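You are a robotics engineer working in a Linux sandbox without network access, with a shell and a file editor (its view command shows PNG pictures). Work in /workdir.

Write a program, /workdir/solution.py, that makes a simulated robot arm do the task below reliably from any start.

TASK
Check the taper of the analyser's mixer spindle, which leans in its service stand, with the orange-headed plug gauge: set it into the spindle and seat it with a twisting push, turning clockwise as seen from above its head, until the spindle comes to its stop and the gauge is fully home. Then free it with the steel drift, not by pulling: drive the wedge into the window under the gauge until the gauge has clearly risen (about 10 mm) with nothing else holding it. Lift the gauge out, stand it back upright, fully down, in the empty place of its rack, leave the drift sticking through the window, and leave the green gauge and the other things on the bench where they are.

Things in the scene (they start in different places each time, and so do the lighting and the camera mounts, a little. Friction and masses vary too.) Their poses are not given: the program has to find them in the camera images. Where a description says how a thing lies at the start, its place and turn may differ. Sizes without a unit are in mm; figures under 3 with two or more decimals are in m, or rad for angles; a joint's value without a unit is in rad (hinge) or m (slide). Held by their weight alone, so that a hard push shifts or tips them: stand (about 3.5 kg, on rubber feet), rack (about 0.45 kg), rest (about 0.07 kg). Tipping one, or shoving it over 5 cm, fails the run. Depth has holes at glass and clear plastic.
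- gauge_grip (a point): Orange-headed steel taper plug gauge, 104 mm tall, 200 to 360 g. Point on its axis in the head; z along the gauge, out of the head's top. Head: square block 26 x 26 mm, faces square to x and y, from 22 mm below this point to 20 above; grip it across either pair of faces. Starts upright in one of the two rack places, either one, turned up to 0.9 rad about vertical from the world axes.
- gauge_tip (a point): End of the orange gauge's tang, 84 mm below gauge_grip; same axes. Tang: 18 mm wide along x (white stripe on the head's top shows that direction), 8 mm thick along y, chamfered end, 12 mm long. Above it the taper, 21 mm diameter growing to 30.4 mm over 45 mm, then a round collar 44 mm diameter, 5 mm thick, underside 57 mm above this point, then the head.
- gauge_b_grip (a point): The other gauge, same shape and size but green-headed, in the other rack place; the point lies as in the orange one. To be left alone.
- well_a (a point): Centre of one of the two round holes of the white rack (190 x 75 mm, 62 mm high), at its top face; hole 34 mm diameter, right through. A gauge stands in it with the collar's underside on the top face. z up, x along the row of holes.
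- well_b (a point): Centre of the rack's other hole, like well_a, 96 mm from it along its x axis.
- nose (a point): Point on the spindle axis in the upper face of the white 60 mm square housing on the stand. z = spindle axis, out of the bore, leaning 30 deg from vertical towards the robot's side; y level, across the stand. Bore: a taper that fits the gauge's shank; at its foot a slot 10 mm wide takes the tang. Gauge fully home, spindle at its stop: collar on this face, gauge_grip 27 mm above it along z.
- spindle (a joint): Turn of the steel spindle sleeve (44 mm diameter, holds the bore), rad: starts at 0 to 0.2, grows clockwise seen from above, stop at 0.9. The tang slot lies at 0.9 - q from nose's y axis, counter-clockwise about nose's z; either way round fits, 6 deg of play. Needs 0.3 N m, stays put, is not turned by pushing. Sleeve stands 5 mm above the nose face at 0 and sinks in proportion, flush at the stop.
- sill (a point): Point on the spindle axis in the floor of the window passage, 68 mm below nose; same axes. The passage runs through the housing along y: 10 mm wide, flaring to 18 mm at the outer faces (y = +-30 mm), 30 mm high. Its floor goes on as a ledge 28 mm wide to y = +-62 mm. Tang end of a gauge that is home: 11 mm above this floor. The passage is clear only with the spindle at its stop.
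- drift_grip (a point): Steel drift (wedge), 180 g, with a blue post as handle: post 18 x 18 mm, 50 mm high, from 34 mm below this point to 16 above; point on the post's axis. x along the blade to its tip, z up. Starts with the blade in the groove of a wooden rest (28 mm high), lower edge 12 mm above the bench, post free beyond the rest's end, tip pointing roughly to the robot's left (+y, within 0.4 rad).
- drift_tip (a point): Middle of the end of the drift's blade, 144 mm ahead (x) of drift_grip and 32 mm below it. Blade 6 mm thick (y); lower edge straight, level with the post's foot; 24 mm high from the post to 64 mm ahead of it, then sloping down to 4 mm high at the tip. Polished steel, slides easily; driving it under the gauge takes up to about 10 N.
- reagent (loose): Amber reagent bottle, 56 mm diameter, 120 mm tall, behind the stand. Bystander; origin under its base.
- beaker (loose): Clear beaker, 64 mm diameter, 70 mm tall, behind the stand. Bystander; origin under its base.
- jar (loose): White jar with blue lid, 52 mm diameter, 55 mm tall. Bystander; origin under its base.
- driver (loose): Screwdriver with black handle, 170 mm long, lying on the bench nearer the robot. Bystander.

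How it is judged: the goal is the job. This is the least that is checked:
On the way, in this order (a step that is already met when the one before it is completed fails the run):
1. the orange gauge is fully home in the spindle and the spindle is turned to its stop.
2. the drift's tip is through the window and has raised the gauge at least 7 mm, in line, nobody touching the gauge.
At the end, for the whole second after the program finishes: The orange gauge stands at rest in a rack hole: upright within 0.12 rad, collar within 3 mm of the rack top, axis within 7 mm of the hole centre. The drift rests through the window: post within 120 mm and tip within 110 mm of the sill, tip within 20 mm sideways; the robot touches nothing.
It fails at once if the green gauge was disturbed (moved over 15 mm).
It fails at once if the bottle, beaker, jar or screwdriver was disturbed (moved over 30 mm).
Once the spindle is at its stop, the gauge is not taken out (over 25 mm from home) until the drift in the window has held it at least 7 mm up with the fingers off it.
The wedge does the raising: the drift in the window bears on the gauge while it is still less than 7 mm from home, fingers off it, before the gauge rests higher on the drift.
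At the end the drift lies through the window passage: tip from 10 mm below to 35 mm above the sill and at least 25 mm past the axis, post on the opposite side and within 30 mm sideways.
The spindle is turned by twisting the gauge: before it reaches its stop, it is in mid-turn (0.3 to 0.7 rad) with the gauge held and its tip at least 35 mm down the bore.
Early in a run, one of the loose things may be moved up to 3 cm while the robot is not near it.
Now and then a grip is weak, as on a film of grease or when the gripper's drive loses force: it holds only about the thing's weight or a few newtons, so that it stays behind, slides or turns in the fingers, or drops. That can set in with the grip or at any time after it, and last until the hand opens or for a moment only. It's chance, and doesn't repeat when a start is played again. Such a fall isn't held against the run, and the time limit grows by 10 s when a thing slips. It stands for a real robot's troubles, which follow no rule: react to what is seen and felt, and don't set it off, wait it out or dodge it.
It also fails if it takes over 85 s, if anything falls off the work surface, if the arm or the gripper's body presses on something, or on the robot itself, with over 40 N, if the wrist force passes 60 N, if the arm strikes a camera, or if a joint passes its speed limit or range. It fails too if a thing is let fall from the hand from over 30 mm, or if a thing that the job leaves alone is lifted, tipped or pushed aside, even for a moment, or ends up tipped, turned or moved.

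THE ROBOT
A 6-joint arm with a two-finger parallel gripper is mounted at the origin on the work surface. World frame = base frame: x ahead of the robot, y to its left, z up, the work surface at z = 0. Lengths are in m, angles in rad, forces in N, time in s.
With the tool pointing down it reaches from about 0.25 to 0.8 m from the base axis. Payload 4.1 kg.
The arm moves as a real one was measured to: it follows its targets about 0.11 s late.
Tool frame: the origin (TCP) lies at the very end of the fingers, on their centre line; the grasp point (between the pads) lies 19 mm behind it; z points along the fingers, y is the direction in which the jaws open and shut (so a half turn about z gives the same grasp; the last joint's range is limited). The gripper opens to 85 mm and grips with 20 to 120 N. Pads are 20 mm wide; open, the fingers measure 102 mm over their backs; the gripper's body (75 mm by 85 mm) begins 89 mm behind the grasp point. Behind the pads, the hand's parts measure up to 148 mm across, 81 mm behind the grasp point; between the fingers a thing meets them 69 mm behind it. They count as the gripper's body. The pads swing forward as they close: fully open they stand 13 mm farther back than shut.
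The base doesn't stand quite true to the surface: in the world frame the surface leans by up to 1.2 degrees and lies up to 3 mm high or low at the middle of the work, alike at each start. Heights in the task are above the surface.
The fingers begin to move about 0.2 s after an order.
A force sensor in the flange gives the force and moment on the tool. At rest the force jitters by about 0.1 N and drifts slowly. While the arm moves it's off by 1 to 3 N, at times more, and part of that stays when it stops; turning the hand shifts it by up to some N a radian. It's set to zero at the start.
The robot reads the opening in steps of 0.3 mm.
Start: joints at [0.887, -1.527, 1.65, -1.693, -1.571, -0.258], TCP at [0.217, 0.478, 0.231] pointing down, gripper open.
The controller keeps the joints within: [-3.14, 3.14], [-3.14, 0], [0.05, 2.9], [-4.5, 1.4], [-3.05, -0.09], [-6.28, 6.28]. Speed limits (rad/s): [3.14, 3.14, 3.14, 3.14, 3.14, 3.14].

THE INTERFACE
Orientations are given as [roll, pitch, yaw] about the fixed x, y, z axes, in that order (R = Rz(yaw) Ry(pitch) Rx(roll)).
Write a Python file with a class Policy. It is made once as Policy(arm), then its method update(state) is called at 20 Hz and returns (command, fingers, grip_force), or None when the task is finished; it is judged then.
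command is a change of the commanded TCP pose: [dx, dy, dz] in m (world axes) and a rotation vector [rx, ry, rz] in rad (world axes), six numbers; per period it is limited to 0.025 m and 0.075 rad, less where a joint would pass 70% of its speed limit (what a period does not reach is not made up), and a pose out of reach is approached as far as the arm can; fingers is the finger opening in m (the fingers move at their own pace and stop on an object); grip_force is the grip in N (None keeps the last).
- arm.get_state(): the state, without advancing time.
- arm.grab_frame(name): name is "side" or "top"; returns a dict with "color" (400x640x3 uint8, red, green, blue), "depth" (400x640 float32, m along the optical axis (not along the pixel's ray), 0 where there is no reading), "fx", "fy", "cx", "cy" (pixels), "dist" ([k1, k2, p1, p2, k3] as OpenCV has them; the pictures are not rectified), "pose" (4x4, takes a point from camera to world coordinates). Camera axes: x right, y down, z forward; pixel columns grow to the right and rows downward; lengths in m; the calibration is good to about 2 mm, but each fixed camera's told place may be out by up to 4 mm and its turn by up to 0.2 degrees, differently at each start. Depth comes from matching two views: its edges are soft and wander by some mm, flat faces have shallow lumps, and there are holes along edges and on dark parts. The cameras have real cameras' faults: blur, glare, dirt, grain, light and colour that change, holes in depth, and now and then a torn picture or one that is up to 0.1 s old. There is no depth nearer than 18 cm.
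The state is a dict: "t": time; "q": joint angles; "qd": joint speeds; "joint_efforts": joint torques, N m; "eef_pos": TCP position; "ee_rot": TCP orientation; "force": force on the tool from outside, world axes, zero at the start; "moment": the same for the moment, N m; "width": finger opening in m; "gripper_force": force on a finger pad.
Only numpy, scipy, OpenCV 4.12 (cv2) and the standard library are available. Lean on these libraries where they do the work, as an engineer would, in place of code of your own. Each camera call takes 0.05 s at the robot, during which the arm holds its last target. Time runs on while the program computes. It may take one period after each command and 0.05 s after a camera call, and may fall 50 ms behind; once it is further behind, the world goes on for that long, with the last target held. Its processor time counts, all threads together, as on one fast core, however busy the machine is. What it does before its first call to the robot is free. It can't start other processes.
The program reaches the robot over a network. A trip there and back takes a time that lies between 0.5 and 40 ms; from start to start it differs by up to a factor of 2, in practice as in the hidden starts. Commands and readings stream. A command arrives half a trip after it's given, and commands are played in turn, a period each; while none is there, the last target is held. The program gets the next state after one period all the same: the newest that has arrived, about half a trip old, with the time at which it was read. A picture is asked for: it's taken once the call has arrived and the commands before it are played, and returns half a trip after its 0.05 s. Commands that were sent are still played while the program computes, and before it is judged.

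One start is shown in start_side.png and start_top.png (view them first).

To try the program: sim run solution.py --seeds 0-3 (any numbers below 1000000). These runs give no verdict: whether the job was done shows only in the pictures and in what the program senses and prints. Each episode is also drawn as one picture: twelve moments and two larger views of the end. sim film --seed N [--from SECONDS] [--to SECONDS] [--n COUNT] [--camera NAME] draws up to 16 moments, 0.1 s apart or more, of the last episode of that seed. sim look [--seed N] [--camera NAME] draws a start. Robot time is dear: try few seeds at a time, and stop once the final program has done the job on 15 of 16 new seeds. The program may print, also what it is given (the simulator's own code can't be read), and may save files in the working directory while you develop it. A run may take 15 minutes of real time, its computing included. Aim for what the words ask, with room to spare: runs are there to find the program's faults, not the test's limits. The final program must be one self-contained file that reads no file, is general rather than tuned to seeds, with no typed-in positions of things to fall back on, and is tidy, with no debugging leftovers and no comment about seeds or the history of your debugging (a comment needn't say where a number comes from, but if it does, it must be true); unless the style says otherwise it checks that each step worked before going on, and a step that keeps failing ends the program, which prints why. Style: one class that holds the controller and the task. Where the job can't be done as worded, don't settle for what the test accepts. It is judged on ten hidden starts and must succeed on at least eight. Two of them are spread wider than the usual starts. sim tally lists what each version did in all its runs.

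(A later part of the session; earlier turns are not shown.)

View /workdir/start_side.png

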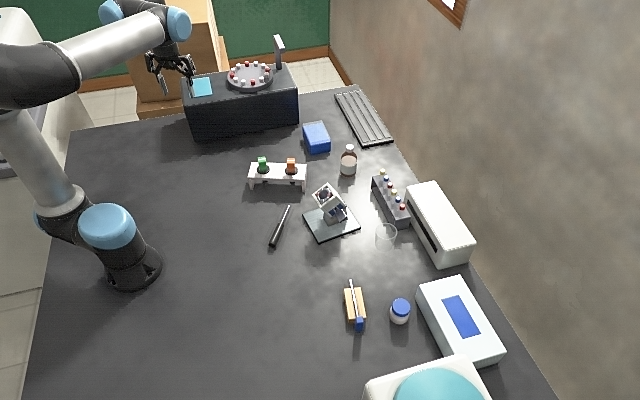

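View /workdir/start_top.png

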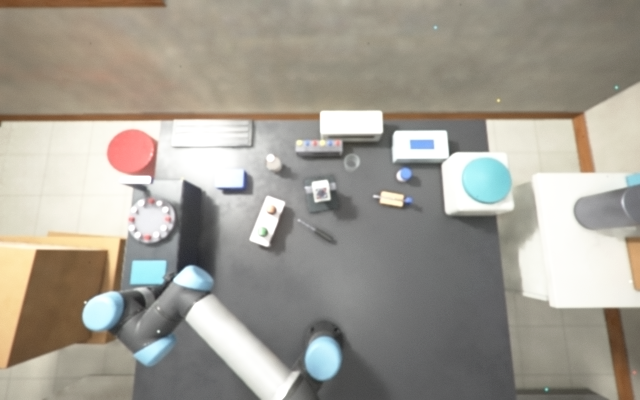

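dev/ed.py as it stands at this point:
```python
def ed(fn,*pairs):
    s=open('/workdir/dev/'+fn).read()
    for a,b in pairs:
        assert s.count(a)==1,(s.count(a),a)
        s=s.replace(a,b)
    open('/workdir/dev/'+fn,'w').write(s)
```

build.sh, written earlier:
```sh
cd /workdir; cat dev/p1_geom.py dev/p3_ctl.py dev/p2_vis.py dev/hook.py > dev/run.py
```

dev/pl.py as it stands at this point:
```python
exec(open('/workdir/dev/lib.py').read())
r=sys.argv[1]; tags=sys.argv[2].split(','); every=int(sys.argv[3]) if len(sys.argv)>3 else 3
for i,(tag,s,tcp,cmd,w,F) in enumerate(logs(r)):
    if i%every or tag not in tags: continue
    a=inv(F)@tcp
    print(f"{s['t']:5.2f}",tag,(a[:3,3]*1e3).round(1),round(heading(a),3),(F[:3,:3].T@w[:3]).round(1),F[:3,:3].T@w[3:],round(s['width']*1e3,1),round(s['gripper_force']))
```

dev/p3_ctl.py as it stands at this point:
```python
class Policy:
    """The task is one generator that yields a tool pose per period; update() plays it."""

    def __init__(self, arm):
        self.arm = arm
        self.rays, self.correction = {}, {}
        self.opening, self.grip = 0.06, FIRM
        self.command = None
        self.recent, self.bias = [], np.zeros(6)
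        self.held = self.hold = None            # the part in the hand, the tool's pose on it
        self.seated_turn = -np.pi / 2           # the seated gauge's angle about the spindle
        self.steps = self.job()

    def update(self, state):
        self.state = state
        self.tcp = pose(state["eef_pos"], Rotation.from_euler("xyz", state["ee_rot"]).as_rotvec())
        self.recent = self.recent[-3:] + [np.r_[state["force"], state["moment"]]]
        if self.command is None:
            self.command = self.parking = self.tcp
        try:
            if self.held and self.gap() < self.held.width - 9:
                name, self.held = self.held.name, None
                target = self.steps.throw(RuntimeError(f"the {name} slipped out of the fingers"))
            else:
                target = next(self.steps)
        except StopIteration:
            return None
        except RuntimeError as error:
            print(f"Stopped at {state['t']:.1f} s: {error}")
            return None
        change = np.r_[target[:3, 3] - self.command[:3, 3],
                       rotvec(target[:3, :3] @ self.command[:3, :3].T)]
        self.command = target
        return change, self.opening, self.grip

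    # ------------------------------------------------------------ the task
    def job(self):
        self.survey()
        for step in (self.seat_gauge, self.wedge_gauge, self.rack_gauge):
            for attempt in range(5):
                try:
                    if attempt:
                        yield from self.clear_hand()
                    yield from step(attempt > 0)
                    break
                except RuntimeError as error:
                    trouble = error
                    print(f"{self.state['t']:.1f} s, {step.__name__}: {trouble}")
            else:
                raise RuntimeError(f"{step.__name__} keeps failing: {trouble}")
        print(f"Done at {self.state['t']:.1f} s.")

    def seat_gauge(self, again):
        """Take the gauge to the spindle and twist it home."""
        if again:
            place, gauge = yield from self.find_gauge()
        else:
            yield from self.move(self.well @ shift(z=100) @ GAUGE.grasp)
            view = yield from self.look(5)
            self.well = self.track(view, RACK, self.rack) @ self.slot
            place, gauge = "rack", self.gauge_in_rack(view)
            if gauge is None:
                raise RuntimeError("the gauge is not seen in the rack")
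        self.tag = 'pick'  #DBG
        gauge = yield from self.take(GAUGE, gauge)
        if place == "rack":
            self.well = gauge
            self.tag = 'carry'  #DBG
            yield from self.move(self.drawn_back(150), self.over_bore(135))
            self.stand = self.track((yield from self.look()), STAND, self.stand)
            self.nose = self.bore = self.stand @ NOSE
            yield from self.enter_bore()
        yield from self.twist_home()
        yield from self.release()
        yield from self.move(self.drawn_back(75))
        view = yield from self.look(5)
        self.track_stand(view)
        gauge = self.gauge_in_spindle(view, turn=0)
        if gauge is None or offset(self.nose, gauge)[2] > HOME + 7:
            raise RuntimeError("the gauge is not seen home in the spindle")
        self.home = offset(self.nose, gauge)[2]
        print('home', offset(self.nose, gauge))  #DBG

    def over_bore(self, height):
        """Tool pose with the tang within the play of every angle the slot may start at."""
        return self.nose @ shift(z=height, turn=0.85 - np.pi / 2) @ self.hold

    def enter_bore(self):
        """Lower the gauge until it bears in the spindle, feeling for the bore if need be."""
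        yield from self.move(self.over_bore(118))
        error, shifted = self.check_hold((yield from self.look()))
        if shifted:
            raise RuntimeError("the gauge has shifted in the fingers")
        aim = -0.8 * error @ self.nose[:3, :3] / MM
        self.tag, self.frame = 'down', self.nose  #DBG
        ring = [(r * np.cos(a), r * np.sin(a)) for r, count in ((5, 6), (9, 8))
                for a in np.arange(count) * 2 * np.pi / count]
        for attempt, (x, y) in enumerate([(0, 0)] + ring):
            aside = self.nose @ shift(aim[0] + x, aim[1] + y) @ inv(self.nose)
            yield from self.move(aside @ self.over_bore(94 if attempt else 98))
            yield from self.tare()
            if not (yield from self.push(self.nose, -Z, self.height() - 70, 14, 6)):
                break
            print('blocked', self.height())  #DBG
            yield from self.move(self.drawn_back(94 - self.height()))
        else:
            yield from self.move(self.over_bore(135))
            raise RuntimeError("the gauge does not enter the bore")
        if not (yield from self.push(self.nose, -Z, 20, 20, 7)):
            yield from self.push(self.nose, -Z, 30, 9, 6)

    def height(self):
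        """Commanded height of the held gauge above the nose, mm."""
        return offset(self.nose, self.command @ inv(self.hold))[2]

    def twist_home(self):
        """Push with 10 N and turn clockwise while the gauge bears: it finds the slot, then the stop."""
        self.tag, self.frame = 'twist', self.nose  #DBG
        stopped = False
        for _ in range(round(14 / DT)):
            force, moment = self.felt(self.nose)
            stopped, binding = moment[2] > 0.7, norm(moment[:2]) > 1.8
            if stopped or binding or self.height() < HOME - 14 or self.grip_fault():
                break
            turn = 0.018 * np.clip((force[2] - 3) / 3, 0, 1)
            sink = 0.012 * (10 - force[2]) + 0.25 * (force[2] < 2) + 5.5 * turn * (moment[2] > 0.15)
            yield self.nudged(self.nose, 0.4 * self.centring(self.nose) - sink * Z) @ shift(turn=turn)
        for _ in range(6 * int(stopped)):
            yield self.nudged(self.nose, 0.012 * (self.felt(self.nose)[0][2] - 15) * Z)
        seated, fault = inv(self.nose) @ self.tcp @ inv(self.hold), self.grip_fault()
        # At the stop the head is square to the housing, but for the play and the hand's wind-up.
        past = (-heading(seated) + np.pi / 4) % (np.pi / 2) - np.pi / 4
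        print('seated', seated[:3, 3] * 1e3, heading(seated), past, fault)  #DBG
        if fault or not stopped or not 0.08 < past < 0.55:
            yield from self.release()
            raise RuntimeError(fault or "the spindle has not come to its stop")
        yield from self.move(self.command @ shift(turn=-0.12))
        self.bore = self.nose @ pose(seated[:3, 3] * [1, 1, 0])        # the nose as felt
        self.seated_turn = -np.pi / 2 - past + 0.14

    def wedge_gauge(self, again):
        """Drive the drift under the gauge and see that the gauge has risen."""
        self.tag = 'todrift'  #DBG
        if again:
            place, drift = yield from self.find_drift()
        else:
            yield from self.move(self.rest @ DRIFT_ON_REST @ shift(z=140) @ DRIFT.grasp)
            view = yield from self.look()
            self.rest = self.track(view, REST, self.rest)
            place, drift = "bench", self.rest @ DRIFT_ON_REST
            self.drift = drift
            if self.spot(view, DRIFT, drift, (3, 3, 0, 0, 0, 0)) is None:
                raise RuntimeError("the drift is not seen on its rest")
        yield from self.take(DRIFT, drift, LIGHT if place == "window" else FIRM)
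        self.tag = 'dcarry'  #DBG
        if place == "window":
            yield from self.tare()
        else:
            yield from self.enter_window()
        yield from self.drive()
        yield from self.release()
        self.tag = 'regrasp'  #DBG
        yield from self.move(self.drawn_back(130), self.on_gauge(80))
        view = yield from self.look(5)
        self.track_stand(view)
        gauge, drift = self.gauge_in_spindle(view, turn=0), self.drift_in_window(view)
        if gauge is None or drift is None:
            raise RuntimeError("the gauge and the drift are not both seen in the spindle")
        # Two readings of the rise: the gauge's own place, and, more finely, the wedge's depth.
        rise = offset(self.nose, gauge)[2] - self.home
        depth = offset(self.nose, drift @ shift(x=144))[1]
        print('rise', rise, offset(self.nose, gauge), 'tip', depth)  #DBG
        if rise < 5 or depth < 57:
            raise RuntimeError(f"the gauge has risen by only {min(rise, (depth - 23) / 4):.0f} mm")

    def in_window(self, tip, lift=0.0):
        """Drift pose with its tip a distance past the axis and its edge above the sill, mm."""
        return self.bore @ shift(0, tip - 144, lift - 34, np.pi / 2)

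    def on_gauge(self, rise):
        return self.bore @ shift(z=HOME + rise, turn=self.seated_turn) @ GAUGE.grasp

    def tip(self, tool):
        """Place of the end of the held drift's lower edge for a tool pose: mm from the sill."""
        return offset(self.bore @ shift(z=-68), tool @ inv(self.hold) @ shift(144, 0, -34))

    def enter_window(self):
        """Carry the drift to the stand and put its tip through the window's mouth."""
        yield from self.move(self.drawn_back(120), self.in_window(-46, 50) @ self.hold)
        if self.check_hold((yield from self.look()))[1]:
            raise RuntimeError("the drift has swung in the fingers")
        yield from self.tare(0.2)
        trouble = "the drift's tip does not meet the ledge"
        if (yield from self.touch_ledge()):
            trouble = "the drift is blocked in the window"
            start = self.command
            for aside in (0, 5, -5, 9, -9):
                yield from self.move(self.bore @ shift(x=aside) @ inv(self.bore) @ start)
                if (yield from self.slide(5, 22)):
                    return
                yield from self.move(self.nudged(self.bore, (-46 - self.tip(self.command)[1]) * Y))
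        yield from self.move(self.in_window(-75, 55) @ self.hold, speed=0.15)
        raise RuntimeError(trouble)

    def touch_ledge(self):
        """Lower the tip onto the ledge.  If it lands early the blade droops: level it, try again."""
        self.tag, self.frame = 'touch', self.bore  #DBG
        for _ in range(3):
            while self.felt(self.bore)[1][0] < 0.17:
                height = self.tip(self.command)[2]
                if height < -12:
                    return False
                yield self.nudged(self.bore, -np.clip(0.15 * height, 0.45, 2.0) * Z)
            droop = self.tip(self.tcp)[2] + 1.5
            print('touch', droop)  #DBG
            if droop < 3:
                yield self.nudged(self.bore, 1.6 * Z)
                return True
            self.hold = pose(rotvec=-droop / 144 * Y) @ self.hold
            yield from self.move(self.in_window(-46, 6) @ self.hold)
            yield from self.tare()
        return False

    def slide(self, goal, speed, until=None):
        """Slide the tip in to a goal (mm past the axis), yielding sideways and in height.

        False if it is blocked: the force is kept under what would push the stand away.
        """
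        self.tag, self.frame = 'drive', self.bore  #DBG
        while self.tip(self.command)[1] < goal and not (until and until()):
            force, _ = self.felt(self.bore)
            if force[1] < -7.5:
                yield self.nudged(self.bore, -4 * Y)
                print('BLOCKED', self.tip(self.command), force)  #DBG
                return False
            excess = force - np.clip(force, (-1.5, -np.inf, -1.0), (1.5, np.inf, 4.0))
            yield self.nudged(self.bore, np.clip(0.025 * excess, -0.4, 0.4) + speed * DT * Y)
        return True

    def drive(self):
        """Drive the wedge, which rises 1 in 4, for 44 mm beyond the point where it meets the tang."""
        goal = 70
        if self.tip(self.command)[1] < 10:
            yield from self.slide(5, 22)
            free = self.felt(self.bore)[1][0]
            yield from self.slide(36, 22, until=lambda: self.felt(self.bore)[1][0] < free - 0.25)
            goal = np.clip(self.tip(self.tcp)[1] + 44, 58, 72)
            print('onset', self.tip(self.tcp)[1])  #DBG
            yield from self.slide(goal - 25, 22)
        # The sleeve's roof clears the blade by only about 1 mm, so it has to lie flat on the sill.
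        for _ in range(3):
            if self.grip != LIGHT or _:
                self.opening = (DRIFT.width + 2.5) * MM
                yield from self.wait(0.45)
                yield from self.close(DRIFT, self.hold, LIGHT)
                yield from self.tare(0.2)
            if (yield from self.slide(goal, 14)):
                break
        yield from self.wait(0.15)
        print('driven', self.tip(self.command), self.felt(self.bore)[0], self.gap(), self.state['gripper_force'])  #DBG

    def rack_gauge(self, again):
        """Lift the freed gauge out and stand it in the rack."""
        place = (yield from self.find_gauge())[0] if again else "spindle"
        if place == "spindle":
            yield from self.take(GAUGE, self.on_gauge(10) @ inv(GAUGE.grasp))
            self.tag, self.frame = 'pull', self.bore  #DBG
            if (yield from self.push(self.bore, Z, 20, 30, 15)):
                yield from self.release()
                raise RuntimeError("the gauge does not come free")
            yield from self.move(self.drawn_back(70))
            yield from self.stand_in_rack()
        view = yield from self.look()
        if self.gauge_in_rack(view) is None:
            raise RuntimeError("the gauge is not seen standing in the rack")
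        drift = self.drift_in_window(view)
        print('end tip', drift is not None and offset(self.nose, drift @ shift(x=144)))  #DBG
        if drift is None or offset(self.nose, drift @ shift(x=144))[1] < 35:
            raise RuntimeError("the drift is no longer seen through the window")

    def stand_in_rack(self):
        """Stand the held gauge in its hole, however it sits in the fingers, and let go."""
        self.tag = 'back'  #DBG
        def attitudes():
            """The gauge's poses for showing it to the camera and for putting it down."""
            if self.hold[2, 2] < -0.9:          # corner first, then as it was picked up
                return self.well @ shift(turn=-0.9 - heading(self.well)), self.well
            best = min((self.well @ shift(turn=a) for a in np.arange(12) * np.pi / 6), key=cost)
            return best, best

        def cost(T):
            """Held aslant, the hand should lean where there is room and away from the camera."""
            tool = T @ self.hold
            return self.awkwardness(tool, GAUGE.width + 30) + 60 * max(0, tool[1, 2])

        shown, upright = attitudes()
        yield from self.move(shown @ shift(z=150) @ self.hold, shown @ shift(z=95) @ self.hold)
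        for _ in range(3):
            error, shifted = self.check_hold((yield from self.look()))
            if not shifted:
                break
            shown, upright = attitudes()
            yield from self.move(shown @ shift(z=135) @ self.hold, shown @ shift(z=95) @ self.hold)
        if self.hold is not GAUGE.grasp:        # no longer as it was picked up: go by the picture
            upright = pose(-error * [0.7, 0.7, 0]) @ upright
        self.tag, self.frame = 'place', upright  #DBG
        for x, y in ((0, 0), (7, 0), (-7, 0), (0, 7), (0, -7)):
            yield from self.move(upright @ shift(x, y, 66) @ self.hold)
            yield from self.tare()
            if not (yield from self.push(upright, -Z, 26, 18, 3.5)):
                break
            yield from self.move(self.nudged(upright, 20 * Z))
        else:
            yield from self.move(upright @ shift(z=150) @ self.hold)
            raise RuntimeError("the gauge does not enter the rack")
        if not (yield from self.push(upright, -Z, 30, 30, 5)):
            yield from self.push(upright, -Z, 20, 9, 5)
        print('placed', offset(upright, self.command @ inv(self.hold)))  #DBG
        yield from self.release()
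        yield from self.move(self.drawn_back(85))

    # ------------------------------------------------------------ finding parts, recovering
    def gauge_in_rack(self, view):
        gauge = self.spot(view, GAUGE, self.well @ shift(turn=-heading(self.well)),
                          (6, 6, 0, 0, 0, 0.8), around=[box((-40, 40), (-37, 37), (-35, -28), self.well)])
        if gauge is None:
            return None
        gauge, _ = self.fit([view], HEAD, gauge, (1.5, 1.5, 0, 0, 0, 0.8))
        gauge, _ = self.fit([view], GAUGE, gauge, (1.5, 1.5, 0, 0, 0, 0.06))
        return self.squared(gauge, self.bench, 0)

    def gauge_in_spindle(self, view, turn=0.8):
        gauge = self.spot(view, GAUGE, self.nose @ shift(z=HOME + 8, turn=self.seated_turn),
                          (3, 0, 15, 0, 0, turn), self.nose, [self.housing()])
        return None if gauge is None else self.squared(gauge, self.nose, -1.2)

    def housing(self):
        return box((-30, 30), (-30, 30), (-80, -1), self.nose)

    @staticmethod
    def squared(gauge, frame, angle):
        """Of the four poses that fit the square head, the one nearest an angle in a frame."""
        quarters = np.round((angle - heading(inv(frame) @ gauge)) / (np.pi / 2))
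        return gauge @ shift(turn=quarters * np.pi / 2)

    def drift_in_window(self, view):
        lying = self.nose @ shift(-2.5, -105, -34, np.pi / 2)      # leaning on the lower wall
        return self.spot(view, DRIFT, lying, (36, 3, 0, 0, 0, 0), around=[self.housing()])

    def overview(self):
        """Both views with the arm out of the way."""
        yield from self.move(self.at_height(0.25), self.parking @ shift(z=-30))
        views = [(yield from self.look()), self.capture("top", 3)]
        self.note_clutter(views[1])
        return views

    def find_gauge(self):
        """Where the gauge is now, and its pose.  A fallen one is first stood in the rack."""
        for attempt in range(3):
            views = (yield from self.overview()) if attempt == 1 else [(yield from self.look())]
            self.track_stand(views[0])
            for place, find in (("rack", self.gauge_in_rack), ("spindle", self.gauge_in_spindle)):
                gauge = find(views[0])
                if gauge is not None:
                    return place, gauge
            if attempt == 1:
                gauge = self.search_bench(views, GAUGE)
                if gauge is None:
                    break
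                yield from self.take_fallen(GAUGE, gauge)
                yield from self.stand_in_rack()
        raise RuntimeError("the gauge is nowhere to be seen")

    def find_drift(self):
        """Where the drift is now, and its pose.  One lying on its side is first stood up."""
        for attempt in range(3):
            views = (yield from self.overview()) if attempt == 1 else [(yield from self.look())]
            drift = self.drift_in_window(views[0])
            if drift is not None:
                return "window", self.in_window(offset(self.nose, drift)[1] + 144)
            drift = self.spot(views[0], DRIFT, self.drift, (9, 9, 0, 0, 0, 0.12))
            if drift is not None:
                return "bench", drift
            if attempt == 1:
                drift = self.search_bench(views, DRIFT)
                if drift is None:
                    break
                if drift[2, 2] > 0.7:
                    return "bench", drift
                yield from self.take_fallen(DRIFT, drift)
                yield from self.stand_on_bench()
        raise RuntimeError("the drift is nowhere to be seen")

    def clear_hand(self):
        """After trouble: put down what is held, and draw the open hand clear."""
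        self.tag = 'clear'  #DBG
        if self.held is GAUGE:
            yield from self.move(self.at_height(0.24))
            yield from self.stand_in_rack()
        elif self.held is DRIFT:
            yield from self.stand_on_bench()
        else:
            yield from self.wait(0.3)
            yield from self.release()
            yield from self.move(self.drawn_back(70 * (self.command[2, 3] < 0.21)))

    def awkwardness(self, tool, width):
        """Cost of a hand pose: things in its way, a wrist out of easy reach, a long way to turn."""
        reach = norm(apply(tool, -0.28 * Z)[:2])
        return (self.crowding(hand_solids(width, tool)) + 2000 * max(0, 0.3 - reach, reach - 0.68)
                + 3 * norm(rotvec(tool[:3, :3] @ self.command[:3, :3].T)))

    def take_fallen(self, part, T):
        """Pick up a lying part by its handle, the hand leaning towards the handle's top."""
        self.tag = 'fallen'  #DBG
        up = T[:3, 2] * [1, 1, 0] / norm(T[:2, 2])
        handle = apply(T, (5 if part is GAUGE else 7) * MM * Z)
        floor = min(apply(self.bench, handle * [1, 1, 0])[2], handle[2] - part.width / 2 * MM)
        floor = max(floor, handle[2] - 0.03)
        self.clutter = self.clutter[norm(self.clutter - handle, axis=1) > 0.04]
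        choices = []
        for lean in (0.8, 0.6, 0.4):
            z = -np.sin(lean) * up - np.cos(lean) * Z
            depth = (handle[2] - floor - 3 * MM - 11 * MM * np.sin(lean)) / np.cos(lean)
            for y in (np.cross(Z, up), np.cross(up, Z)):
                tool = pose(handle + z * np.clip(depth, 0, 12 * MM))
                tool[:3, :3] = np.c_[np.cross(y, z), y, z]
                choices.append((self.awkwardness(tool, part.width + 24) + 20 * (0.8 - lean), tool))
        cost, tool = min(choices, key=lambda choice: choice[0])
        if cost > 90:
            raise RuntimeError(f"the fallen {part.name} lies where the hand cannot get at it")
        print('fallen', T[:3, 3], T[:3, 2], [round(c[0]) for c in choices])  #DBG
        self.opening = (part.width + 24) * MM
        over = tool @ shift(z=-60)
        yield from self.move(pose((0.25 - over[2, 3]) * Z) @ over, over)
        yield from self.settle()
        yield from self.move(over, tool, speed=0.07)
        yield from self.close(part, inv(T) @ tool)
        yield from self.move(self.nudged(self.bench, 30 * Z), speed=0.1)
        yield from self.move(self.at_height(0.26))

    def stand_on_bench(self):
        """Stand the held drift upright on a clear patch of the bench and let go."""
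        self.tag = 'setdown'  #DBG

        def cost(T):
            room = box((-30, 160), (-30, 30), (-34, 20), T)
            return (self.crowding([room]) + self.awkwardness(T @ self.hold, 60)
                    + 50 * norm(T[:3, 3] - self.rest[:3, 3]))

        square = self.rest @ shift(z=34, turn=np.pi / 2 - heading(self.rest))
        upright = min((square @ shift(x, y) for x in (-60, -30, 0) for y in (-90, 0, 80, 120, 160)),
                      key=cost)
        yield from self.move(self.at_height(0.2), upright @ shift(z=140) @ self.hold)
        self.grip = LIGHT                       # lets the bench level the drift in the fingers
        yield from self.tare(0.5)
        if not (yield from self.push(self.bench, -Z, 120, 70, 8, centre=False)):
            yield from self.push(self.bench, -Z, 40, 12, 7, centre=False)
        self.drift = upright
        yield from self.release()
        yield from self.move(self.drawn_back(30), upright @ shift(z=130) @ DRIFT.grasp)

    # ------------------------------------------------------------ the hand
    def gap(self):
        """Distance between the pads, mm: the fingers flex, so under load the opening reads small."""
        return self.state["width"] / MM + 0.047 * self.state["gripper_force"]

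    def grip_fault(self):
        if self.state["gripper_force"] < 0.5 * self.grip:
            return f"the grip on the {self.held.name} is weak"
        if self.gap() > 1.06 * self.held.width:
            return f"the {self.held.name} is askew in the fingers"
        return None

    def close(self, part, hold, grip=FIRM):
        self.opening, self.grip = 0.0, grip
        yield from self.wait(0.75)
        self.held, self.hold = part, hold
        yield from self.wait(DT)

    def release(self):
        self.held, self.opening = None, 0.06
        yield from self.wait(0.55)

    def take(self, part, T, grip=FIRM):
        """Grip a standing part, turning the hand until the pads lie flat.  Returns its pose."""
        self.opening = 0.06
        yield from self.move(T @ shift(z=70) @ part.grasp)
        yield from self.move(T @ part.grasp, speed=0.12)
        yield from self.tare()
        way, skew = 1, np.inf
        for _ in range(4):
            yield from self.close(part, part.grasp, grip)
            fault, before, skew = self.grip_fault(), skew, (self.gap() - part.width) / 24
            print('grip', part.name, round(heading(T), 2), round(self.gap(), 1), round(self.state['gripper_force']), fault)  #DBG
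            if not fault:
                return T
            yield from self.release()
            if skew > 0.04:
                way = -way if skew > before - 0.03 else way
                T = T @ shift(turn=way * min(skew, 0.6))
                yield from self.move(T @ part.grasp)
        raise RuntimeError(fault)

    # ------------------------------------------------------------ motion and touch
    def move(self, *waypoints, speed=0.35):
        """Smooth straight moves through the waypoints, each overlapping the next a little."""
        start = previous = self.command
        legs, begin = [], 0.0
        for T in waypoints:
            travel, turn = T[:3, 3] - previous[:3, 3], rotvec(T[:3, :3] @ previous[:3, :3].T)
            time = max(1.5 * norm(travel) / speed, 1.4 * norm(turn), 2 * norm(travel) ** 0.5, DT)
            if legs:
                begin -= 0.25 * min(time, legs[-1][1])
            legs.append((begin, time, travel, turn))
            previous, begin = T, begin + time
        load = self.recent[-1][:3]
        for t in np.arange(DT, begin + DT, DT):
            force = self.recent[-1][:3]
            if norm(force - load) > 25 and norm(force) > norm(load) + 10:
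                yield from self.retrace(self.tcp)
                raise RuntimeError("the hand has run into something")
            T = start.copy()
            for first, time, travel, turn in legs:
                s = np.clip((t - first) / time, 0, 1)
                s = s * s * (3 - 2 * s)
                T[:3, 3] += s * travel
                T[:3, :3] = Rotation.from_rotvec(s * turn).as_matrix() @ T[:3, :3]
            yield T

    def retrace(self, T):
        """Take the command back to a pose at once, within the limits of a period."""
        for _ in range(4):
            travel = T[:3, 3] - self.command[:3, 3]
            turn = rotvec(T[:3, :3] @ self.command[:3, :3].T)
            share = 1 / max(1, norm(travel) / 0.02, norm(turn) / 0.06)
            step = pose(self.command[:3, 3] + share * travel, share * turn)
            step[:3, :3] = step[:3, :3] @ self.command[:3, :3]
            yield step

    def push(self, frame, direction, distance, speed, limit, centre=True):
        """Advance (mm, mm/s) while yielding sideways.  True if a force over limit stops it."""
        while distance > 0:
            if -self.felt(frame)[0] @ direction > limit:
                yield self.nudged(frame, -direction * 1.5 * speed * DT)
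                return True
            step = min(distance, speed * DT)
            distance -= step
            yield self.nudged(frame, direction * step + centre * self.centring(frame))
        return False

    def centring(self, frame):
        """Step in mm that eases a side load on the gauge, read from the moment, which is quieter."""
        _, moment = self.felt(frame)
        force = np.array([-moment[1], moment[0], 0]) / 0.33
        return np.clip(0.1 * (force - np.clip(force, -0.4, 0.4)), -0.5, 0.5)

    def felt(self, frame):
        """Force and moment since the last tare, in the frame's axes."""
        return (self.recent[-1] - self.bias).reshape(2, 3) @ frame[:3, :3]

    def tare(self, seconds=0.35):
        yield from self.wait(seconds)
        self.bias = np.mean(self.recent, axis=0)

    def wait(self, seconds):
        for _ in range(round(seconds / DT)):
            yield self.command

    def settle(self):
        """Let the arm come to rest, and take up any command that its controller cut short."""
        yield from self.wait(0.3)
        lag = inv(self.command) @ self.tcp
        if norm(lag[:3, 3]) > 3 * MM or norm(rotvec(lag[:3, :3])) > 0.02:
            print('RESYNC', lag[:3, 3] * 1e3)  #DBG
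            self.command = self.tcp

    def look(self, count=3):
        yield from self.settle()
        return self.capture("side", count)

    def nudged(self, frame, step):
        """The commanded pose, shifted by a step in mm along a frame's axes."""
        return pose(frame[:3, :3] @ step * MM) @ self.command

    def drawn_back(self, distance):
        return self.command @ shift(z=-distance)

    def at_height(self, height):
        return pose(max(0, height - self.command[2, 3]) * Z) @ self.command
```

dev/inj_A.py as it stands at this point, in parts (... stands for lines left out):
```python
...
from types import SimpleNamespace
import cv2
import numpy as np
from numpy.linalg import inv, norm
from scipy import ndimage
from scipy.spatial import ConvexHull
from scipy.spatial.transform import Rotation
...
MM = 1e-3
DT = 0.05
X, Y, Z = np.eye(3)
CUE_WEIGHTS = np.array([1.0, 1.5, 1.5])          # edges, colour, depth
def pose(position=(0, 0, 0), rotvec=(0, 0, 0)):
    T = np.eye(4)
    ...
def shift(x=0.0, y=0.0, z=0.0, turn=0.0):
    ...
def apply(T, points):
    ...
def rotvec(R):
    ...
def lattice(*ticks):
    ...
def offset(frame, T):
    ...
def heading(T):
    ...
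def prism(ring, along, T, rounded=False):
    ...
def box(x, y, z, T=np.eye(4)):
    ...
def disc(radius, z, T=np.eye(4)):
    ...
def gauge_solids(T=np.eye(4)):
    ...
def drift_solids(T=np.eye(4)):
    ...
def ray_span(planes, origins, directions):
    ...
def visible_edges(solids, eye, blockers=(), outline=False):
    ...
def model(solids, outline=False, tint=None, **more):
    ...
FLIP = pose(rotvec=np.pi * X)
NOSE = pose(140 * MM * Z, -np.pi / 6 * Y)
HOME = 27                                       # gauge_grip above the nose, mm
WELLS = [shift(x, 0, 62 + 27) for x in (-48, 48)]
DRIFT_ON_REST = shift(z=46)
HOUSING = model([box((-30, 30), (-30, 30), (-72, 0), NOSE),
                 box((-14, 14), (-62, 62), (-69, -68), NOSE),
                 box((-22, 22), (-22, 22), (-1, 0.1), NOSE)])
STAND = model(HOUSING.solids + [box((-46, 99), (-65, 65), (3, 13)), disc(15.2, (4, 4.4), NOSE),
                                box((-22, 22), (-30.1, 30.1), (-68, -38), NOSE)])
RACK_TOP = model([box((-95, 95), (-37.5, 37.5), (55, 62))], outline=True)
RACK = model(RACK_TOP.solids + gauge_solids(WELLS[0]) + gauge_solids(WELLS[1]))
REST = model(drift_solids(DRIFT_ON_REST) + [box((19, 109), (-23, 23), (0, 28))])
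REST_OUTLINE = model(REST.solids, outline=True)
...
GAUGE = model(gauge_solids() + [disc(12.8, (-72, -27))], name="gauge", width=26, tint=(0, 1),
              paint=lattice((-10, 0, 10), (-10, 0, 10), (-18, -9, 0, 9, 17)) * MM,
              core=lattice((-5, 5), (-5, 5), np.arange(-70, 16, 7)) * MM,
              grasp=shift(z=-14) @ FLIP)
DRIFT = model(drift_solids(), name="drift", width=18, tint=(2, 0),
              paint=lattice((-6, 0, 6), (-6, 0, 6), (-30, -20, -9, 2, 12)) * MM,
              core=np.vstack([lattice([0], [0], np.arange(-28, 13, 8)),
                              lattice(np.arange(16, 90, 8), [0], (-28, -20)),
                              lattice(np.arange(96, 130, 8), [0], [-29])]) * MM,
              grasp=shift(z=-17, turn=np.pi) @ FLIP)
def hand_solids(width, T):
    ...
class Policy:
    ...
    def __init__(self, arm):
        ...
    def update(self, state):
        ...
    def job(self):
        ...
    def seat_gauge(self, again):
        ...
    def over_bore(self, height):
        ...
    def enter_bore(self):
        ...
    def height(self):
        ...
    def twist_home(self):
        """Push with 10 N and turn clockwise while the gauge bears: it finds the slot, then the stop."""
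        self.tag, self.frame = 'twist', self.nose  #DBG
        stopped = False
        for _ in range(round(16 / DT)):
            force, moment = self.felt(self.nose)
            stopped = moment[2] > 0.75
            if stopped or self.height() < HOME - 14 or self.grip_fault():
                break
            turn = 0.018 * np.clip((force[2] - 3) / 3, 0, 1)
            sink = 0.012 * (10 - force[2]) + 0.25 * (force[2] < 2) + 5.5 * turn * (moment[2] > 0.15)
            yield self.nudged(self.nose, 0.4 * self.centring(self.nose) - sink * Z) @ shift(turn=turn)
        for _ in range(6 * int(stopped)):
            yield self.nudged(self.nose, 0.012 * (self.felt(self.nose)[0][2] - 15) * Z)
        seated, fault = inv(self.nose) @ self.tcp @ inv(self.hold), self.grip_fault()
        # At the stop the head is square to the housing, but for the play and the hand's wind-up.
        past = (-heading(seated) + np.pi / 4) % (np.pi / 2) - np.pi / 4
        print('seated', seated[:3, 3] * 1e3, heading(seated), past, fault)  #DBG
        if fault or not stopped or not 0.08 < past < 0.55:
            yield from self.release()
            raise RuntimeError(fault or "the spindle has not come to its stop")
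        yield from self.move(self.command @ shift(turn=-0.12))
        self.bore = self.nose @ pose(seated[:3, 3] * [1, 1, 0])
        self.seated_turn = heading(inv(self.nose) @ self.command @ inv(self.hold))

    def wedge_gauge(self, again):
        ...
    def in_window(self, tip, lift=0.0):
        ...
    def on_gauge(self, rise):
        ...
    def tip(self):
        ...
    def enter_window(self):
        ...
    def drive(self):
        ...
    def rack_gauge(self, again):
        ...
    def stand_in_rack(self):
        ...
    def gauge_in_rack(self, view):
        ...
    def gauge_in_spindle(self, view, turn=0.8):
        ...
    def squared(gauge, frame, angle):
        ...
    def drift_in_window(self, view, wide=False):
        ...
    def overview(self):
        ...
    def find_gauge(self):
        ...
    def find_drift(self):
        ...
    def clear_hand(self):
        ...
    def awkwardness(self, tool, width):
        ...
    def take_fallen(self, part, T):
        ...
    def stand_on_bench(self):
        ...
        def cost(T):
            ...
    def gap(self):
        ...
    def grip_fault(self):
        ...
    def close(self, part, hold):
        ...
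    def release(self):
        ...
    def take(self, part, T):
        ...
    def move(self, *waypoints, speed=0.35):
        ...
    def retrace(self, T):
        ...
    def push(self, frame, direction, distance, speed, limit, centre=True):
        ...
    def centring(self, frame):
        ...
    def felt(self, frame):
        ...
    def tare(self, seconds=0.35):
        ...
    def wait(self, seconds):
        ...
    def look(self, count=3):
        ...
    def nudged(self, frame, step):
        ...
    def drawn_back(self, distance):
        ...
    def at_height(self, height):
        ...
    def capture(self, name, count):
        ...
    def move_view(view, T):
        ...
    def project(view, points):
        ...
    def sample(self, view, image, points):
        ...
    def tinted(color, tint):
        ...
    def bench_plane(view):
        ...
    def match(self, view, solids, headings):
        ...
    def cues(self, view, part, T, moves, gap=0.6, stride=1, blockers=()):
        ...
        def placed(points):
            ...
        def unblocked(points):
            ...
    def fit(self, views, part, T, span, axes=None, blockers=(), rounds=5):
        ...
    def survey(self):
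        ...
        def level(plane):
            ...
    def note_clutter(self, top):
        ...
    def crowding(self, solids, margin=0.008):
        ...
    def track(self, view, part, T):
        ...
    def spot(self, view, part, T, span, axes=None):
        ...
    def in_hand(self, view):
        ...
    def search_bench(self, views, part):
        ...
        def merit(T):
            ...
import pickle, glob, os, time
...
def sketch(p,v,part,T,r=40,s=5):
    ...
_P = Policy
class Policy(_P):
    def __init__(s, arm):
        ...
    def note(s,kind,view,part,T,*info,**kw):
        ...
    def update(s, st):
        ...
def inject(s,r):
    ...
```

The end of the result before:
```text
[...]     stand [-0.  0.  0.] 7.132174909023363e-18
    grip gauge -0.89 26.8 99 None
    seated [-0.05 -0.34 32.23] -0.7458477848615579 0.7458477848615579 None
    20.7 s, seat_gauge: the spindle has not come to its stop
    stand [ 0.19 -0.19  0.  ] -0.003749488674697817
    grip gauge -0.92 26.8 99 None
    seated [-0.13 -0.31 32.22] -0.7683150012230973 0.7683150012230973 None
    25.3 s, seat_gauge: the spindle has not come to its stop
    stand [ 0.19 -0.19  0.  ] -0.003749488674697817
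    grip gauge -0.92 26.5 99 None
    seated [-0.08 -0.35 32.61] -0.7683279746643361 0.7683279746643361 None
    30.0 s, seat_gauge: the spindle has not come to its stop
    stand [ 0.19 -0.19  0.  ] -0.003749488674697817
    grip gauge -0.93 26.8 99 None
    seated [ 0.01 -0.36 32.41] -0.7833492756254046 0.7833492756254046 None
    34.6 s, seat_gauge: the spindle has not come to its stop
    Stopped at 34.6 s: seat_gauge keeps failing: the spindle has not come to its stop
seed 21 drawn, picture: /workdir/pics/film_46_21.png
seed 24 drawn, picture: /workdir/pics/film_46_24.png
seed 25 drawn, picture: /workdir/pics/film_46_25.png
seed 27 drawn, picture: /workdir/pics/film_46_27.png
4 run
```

```bash
cd /workdir; python3 dev/pl.py r425674 down,twist 1 | sed -n '112,132p'; python3 - <<'E'
exec(open('/workdir/dev/lib.py').read())
for r in 'r143322 r219647 r819826 r862244 r373625 r098845 r484989 r632398 r533611 r446086 r381488 r182875'.split():
    L=list(logs(r)); D=[(offset(l[5],l[2])[1]+144,l[5][:3,:3].T@l[4][3:],l[5][:3,:3].T@l[4][:3]) for l in L if l[0]=='drive' and l[1]['gripper_force']>15]
    on=next(y for y,m,f in D if y>8 and m[0]<-.3)
    o=[]
    for k in range(24,46,3):
        c=[m[0] for y,m,f in D if abs(y-on-k)<1.5]
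        o.append(round(min(c)/.25,1) if c else None)
    tw=[l[5][:3,2]@l[4][3:] for l in L if l[0]=='twist']
    print(r,round(on),*o,'| maxMz',round(max(tw),2),'side',np.round([m[2] for y,m,f in D if abs(y-on-24)<.6][:1],2), 'maxside', round(max(norm((l[5][:3,:3].T@l[4][3:])[:2]) for l in L if l[0]=='twist'),2))
E
```

```text
15.10 down [-0.2 -1.1 19.7] -0.721 [-0.4 -1.1  1.7] [-0.15  0.15 -0.05] 22.1 99
15.15 down [-0.2 -1.1 19.3] -0.721 [-0.9 -0.9  1.8] [-0.15  0.17 -0.04] 22.1 99
15.20 down [-0.2 -1.1 18.8] -0.721 [-0.2 -0.8  1.7] [-0.17  0.16 -0.04] 22.1 99
15.25 down [-0.2 -1.1 18.4] -0.721 [-0.2 -0.6  1.8] [-0.14  0.15 -0.05] 22.1 99
15.30 down [-0.2 -1.1 17.9] -0.721 [-0.4 -0.4  1.9] [-0.1   0.19 -0.04] 22.1 99
15.35 down [-0.2 -1.1 17.5] -0.721 [-0.8 -0.5  1.4] [-0.05  0.23 -0.06] 22.1 99
15.40 down [-0.3 -1.  17. ] -0.721 [-0.6 -0.6  1.6] [-0.01  0.25 -0.07] 22.1 99
15.45 down [-0.2 -1.  16.6] -0.721 [-3.3  0.  11.1] [ 0.01  1.01 -0.06] 22.1 100
15.50 twist [-0.  -1.1 16.5] -0.721 [-7.  -0.5 20.4] [ 0.07  2.07 -0.07] 22.1 101
15.55 twist [ 0.  -1.  16.5] -0.721 [-6.8 -0.2 18.4] [ 0.06  2.06 -0.07] 22.1 101
15.60 twist [-0.  -1.  16.6] -0.721 [-5.3 -0.5 14.3] [ 0.04  1.62 -0.06] 22.1 100
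15.65 twist [-0.1 -1.  16.6] -0.721 [-4.9 -0.3 13.5] [ 0.03  1.46 -0.05] 22.1 100
15.70 twist [-0.1 -1.  16.6] -0.721 [-4.4 -0.3 12.6] [ 0.04  1.4  -0.07] 22.1 100
15.75 twist [-0.3 -1.  16.4] -0.721 [ 0.5 -0.4  1.7] [ 0.02 -0.3  -0.01] 27.0 0
15.80 twist [-0.  -1.  16.4] -0.721 [ 1.4 -0.2  2.6] [-0.   -0.43 -0.01] 34.4 0
15.85 twist [ 0.1 -1.1 16.4] -0.721 [ 1.  -0.5  2.3] [-0.01 -0.4   0.  ] 41.9 0
15.90 twist [ 0.1 -1.1 16.4] -0.721 [ 1.2 -0.2  2.6] [ 0.   -0.41 -0.02] 49.3 0
15.95 twist [ 0.1 -1.1 16.4] -0.721 [ 1.1 -0.3  2.4] [-0.01 -0.4  -0.  ] 56.8 0
16.00 twist [ 0.1 -1.1 16.4] -0.721 [ 1.1 -0.3  2.3] [ 0.01 -0.39 -0.01] 59.9 0
20.18 twist [-0.  -0.4 18.2] -0.746 [-6.8 -2.8 15.4] [-0.75  2.04  0.01] 22.1 99
20.23 twist [-0.  -0.4 18.2] -0.746 [-7.1 -2.6 15.6] [-0.74  2.04  0.01] 22.1 99
r143322 27 -2.2 -2.2 -2.2 -3.6 -12.7 -15.8 -5.9 None | maxMz 0.95 side [0.] maxside 0.58
r219647 29 -3.0 -3.0 -2.9 -4.0 -13.2 -14.8 -11.5 None | maxMz 0.89 side [-0.19] maxside 1.34
r819826 22 -2.3 -2.4 -2.3 -3.5 -12.5 -15.1 -16.3 None | maxMz 0.89 side [0.01] maxside 1.09
r862244 18 -2.3 -2.2 -2.2 -2.2 -9.7 -19.1 -13.3 None | maxMz 0.93 side [0.05] maxside 0.61
r373625 18 -3.5 -3.4 -3.5 -3.4 -12.8 -19.9 -5.5 None | maxMz 0.96 side [-0.01] maxside 2.47
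r098845 17 -3.0 -3.1 -3.0 -3.3 -12.7 -20.4 -6.5 None | maxMz 0.93 side [-0.01] maxside 1.23
r484989 17 -2.2 -4.5 -6.1 -6.0 -7.3 -6.8 -7.6 -6.4 | maxMz 0.92 side [] maxside 1.94
r632398 23 -3.6 -3.6 -3.6 -3.8 -12.9 -19.7 -7.7 None | maxMz 0.91 side [-0.02] maxside 1.61
r533611 17 -1.9 -1.9 -1.9 -2.6 -9.2 -16.1 -15.0 -15.7 | maxMz 0.84 side [-0.02] maxside 1.65
r446086 24 -3.3 -3.3 -3.3 -11.2 -10.5 None None None | maxMz 0.93 side [-0.04] maxside 3.09
r381488 20 -1.9 -1.9 -1.9 -3.7 -11.0 -10.8 None None | maxMz 0.88 side [0.02] maxside 2.58
r182875 27 -3.2 -3.2 -3.2 -4.0 -11.0 None None None | maxMz 0.89 side [-0.01] maxside 1.51
```

```bash
cd /workdir/dev; python3 - <<'E'
from ed import ed
ed('p3_ctl.py',
("        stopped = False\n","        stopped, side_load = False, 0.0\n"),
("            stopped, binding = moment[2] > 0.7, norm(moment[:2]) > 1.8\n            if stopped or binding or","            stopped = moment[2] > 0.7\n            side_load += 0.05 * (norm(moment[:2]) - side_load)\n            if stopped or side_load > 1.8 or"),
("yield from self.push(self.nose, -Z, 30, 9, 6)","yield from self.push(self.nose, -Z, 30, 8, 5)"),
)
E
sh build.sh; cd ..; cp dev/run.py dev/slow.py; cat >> dev/slow.py <<'E'
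_d=Policy.drive
def drive(self):
    yield from self.slide(5, 22)
    free = self.felt(self.bore)[1][0]
    yield from self.slide(36, 22, until=lambda: self.felt(self.bore)[1][0] < free - 0.25)
    on=self.tip(self.tcp)[1]
    yield from self.slide(on+22, 22)
    self.opening = (DRIFT.width + 2.5) * MM
    yield from self.wait(0.45)
    yield from self.close(DRIFT, self.hold, 50)
    yield from self.tare(0.2)
    yield from self.slide(on+29, 14)
    o=[]
    for i in range(130):
        f,m=self.felt(self.bore)
        if i%4==0: o.append('%.1f:%.1f/%.1f'%(self.tip(self.tcp)[1]-on,-f[1],f[2]))
        if self.tip(self.command)[1]>on+46: break
        yield self.nudged(self.bore, np.array([0,np.clip(.05*(14+f[1]),-.1,.2),np.clip(.02*(f[2]-3),-.1,.1)]))
    print(' '.join(o))
Policy.drive=drive
def rk(self,again): yield self.command
Policy.rack_gauge=rk
E
sim run dev/slow.py --seeds 21,24,27 | grep -v 'spot\|hand'
```

```text
seed 21: ran (47.72 s, 1.51 s of it while the program computed)
  peaks (forces smoothed over 0.04 s; joint_speed as a share of its limit): {'wrist_N': 16.88, 'joint_speed': 0.39}
  printed:
    /workdir/data/r214361
    half [3.01 3.27 0.09]
    grip gauge -0.22 26.7 97 None
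    seated [ 0.01 -0.47 27.  ] -1.9509551968883274 0.38015887009343086 None
    stand [0. 0. 0.] 0.0037492926259848985
    home [ 0.    0.   27.12]
    grip drift 1.46 18.1 101 None
    touch 10.677729704905795
    touch 1.5472741046592118
    27.4:2.5/1.0 29.3:3.1/1.6 30.1:3.5/3.3 30.9:3.0/3.5 31.7:3.2/2.4 32.5:3.4/2.5 33.3:3.5/3.2 34.1:3.0/3.3 34.9:3.3/3.1 35.7:3.2/3.1 36.5:3.6/2.8 37.3:3.3/3.0 38.0:3.4/3.8 38.7:4.6/3.0 39.4:6.1/3.4 40.0:7.5/4.1 40.6:8.7/3.3 41.1:10.4/3.7 41.6:11.9/3.3 41.9:10.6/2.1 42.3:13.3/3.2 42.4:14.3/3.3 42.5:14.0/2.5 42.5:13.9/3.1 42.5:14.0/2.9 42.5:13.8/2.9 42.4:14.2/2.8 42.4:14.4/3.0 42.4:14.1/2.8 42.4:13.9/3.0 42.4:14.2/3.2 42.4:13.9/3.1 42.4:14.0/3.1
    stand [ 0.   -0.19  0.  ] 0.0037492926259848807
    rise 8.062499999999996 [-3.    0.   35.19] tip 59.812500000000085
    Done at 46.4 s.
seed 24: ran (48.41 s, 1.34 s of it while the program computed)
  peaks (forces smoothed over 0.04 s; joint_speed as a share of its limit): {'wrist_N': 19.19, 'joint_speed': 0.37}
  printed:
    /workdir/data/r254564
    half [-1.6   5.31  0.04]
    grip gauge -0.5 26.2 38 the grip on the gauge is weak
    grip gauge -0.5 26.8 99 None
    seated [ 3.09  2.07 24.55] -1.8965153624339295 0.32571903563903293 None
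    stand [ 0.    0.19 -0.  ] -0.0037495130828511924
    home [-0.38  0.   26.94]
    grip drift 1.76 18.1 101 None
    touch -1.1468304785869368
    27.4:2.4/1.1 29.2:2.2/1.8 29.9:2.3/3.1 30.7:2.2/3.0 31.5:1.7/3.3 32.4:1.5/3.1 33.1:1.8/3.1 33.9:2.8/3.0 34.5:3.9/2.8 35.2:5.0/2.5 35.8:6.3/2.8 36.4:8.0/2.1 36.9:9.7/2.4 37.6:10.5/2.8 37.9:13.4/2.1 38.0:14.1/2.5 38.0:13.8/3.1 38.0:14.1/3.1 38.0:14.0/3.1 38.0:14.0/3.0 38.0:14.0/3.4 38.0:14.1/3.0 37.9:14.0/3.0 37.9:14.1/3.2 37.9:14.0/3.2 37.9:14.0/2.9 37.9:13.8/3.2 37.9:14.0/3.1 37.9:14.0/3.0 37.9:13.8/2.9 37.9:14.2/3.1 37.9:14.0/3.3 37.9:14.1/2.9
    stand [-0.  0. -0.] -0.0037495130828512067
    rise 7.687499999999982 [-2.44  0.   34.63] tip 58.68749999999999
    Done at 47.1 s.
seed 27: ran (57.14 s, 1.4 s of it while the program computed)
  peaks (forces smoothed over 0.04 s; joint_speed as a share of its limit): {'wrist_N': 17.41, 'joint_speed': 0.41}
  printed:
    /workdir/data/r248119
    half [ 3.07 -3.71  0.01]
    grip gauge -0.52 26.8 99 None
    seated [-1.72 -2.65 30.19] -1.8812963559327942 0.31050002913789765 None
    stand [-0.19  0.    0.  ] 1.0445275301177223e-17
    home [-0.75  0.   27.31]
    grip drift 1.54 18.4 101 None
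    touch 0.7533680166997279
    39.6 s, wedge_gauge: the drift slipped out of the fingers
    grip drift 1.5 18.0 28 None
    BLOCKED [ 0.   56.11  0.  ] [ 0.53 -9.7   1.04]
    BLOCKED [ 0.   54.91  0.  ] [-0.26 -7.8   0.71]
    16.4:9.8/-0.5 15.6:-4.1/1.8 15.7:0.1/4.4 15.9:4.4/3.1 16.2:8.4/2.5 16.5:11.3/2.5 16.9:12.2/2.6 17.4:12.0/3.4 17.6:14.0/2.8 17.6:13.8/2.8 17.6:14.1/3.1 17.6:13.9/3.0 17.6:14.1/2.8 17.6:14.0/3.0 17.6:14.2/3.0 17.5:14.3/3.2 17.5:14.0/3.3 17.5:14.1/3.1 17.5:13.7/2.9 17.5:14.0/2.9 17.5:13.7/3.2 17.5:13.9/2.9 17.6:13.7/3.1 17.6:13.9/2.8 17.6:14.0/3.0 17.6:14.0/3.1 17.6:14.1/2.9 17.5:14.2/2.8 17.5:14.2/3.0 17.5:14.0/2.9 17.5:14.1/3.0 17.5:14.0/3.0 17.5:14.1/3.0
    stand [ 0.19 -0.37 -0.  ] 0.003749508754163158
    rise 8.250000000000089 [-2.81  0.   35.56] tip 59.81250000000004
    Done at 55.8 s.
seed 21 drawn, picture: /workdir/pics/film_49_21.png
seed 24 drawn, picture: /workdir/pics/film_49_24.png
seed 27 drawn, picture: /workdir/pics/film_49_27.png
3 run
```

```bash
cd /workdir; cp dev/run.py dev/rise.py; cat >> dev/rise.py <<'E'
def top(self,h):
    self.opening=0; yield from self.move(self.bore@shift(z=47+h+9,turn=self.seated_turn)@FLIP); yield from self.tare(.3)
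    while self.felt(self.bore)[0][2]<2.5: yield self.nudged(self.bore,-.3*Z)
    z=offset(self.bore,self.tcp)[2]
    yield from self.move(self.drawn_back(25)); self.opening=.06
    return z
def shove(self,limit,far):
    yield from self.tare(.2); y0=self.tip(self.command)[1]; pk=0
    while self.tip(self.command)[1]<y0+far:
        f,m=self.felt(self.bore); pk=max(pk,-f[1])
        if -f[1]>limit: break
        yield self.nudged(self.bore, np.array([0,.4,np.clip(.02*(f[2]-3),-.1,.1)]))
    yield from self.wait(.2); print('shoved',limit,round(pk,1),self.felt(self.bore)[0],self.tip(self.tcp))
    self.ty=self.tip(self.tcp)[1]
    yield from self.release(); yield from self.move(self.drawn_back(130), self.on_gauge(60))
    v=yield from self.look(); self.track_stand(v); g=self.gauge_in_spindle(v,0); d=self.drift_in_window(v)
    z=yield from top(self,9); print('RISE',round(z-self.z0,2),'cam',offset(self.nose,g)[2]-self.home,'tip',offset(self.nose,d)[1]+144)
def job(self):
    self.survey(); yield from self.seat_gauge(False); self.z0=yield from top(self,0)
    yield from self.move(self.drawn_back(30),self.rest @ DRIFT_ON_REST @ shift(z=140) @ DRIFT.grasp)
    self.rest = self.track((yield from self.look()), REST, self.rest)
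    yield from self.take(DRIFT, self.rest @ DRIFT_ON_REST); yield from self.enter_window()
    free = self.felt(self.bore)[1][0]
    yield from self.slide(36, 22, until=lambda: self.felt(self.bore)[1][0] < free - 0.25)
    on=self.tip(self.tcp)[1]; print('on',on)
    yield from self.slide(on+22, 22)
    self.opening = (DRIFT.width + 2.5) * MM
    yield from self.wait(0.45)
    yield from self.close(DRIFT, self.hold, 100)
    yield from shove(self,7,22)
    for lim,far in ((12,7),(24,9)):
        T=self.in_window(self.ty); yield from self.move(T@shift(z=135)@DRIFT.grasp)
        yield from self.take(DRIFT,T); yield from shove(self,lim,far)
Policy.job=job
E
sim run dev/rise.py --seeds 22,24 | grep -v 'spot\|hand\|grip'
```

```text
seed 22: ran (69.85 s, 1.61 s of it while the program computed)
  peaks (forces smoothed over 0.04 s; joint_speed as a share of its limit): {'wrist_N': 25.05, 'joint_speed': 0.39}
  printed:
    /workdir/data/r093545
    half [1.46 0.16 0.02]
    seated [ 0.72  1.7  26.22] -1.8986775189376508 0.32788119214275424 None
    stand [-0.19 -0.19  0.  ] -1.1037007354262568e-17
    home [-0.75 -0.   26.56]
    touch 4.418090097078579
    touch 0.21119396904992072
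    on 21.620476810141565
    shoved 7 8.1 [ 1.32 -9.21  1.66] [ 0.64 59.81  0.36]
    stand [0.   0.19 0.  ] -0.0037494058380807597
    RISE 8.57 cam 7.687500000000039 tip 58.124999999999986
    shoved 12 12.3 [  0.76 -14.51   1.55] [ 0.63 61.47 -0.28]
    stand [-0.19 -0.19  0.  ] -1.1037007354262568e-17
    RISE 9.1 cam 7.875000000000075 tip 58.874999999999986
    shoved 24 21.3 [  1.03 -23.29   2.07] [ 0.95 67.2  -0.65]
    stand [0.   0.19 0.  ] -0.0037494058380807597
    RISE 10.55 cam 9.562500000000032 tip 64.87499999999999
seed 24: ran (68.98 s, 1.54 s of it while the program computed)
  peaks (forces smoothed over 0.04 s; joint_speed as a share of its limit): {'wrist_N': 20.36, 'joint_speed': 0.37}
  printed:
    /workdir/data/r340620
    half [-1.6   5.31  0.04]
    seated [ 3.13  1.82 24.65] -1.8867499445633473 0.315953617768451 None
    stand [ 0.    0.19 -0.  ] -0.0037495130828511924
    home [-0.56  0.   26.94]
    touch -1.567718924533669
    on 17.48823143299584
    shoved 7 7.4 [ 2.03 -8.64  1.31] [ 0.52 55.45 -2.12]
    stand [-0.   -0.19  0.  ] -0.0037495130828512067
    RISE 9.02 cam 7.1249999999999645 tip 57.937500000000014
    shoved 12 12.0 [  0.07 -14.85   2.09] [ 0.5  57.17 -0.27]
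    stand [ 0.    0.19 -0.  ] -0.0037495130828512067
    RISE 9.3 cam 8.812499999999972 tip 58.499999999999986
    shoved 24 17.3 [  3.37 -16.96  -0.49] [ 0.84 63.89 -0.48]
    stand [0.38 1.31 0.  ] -0.0074990243709698815
    RISE 10.74 cam 10.125000000000021 tip 65.43750000000003
seed 22 drawn, picture: /workdir/pics/film_51_22.png
seed 24 drawn, picture: /workdir/pics/film_51_24.png
2 run
```

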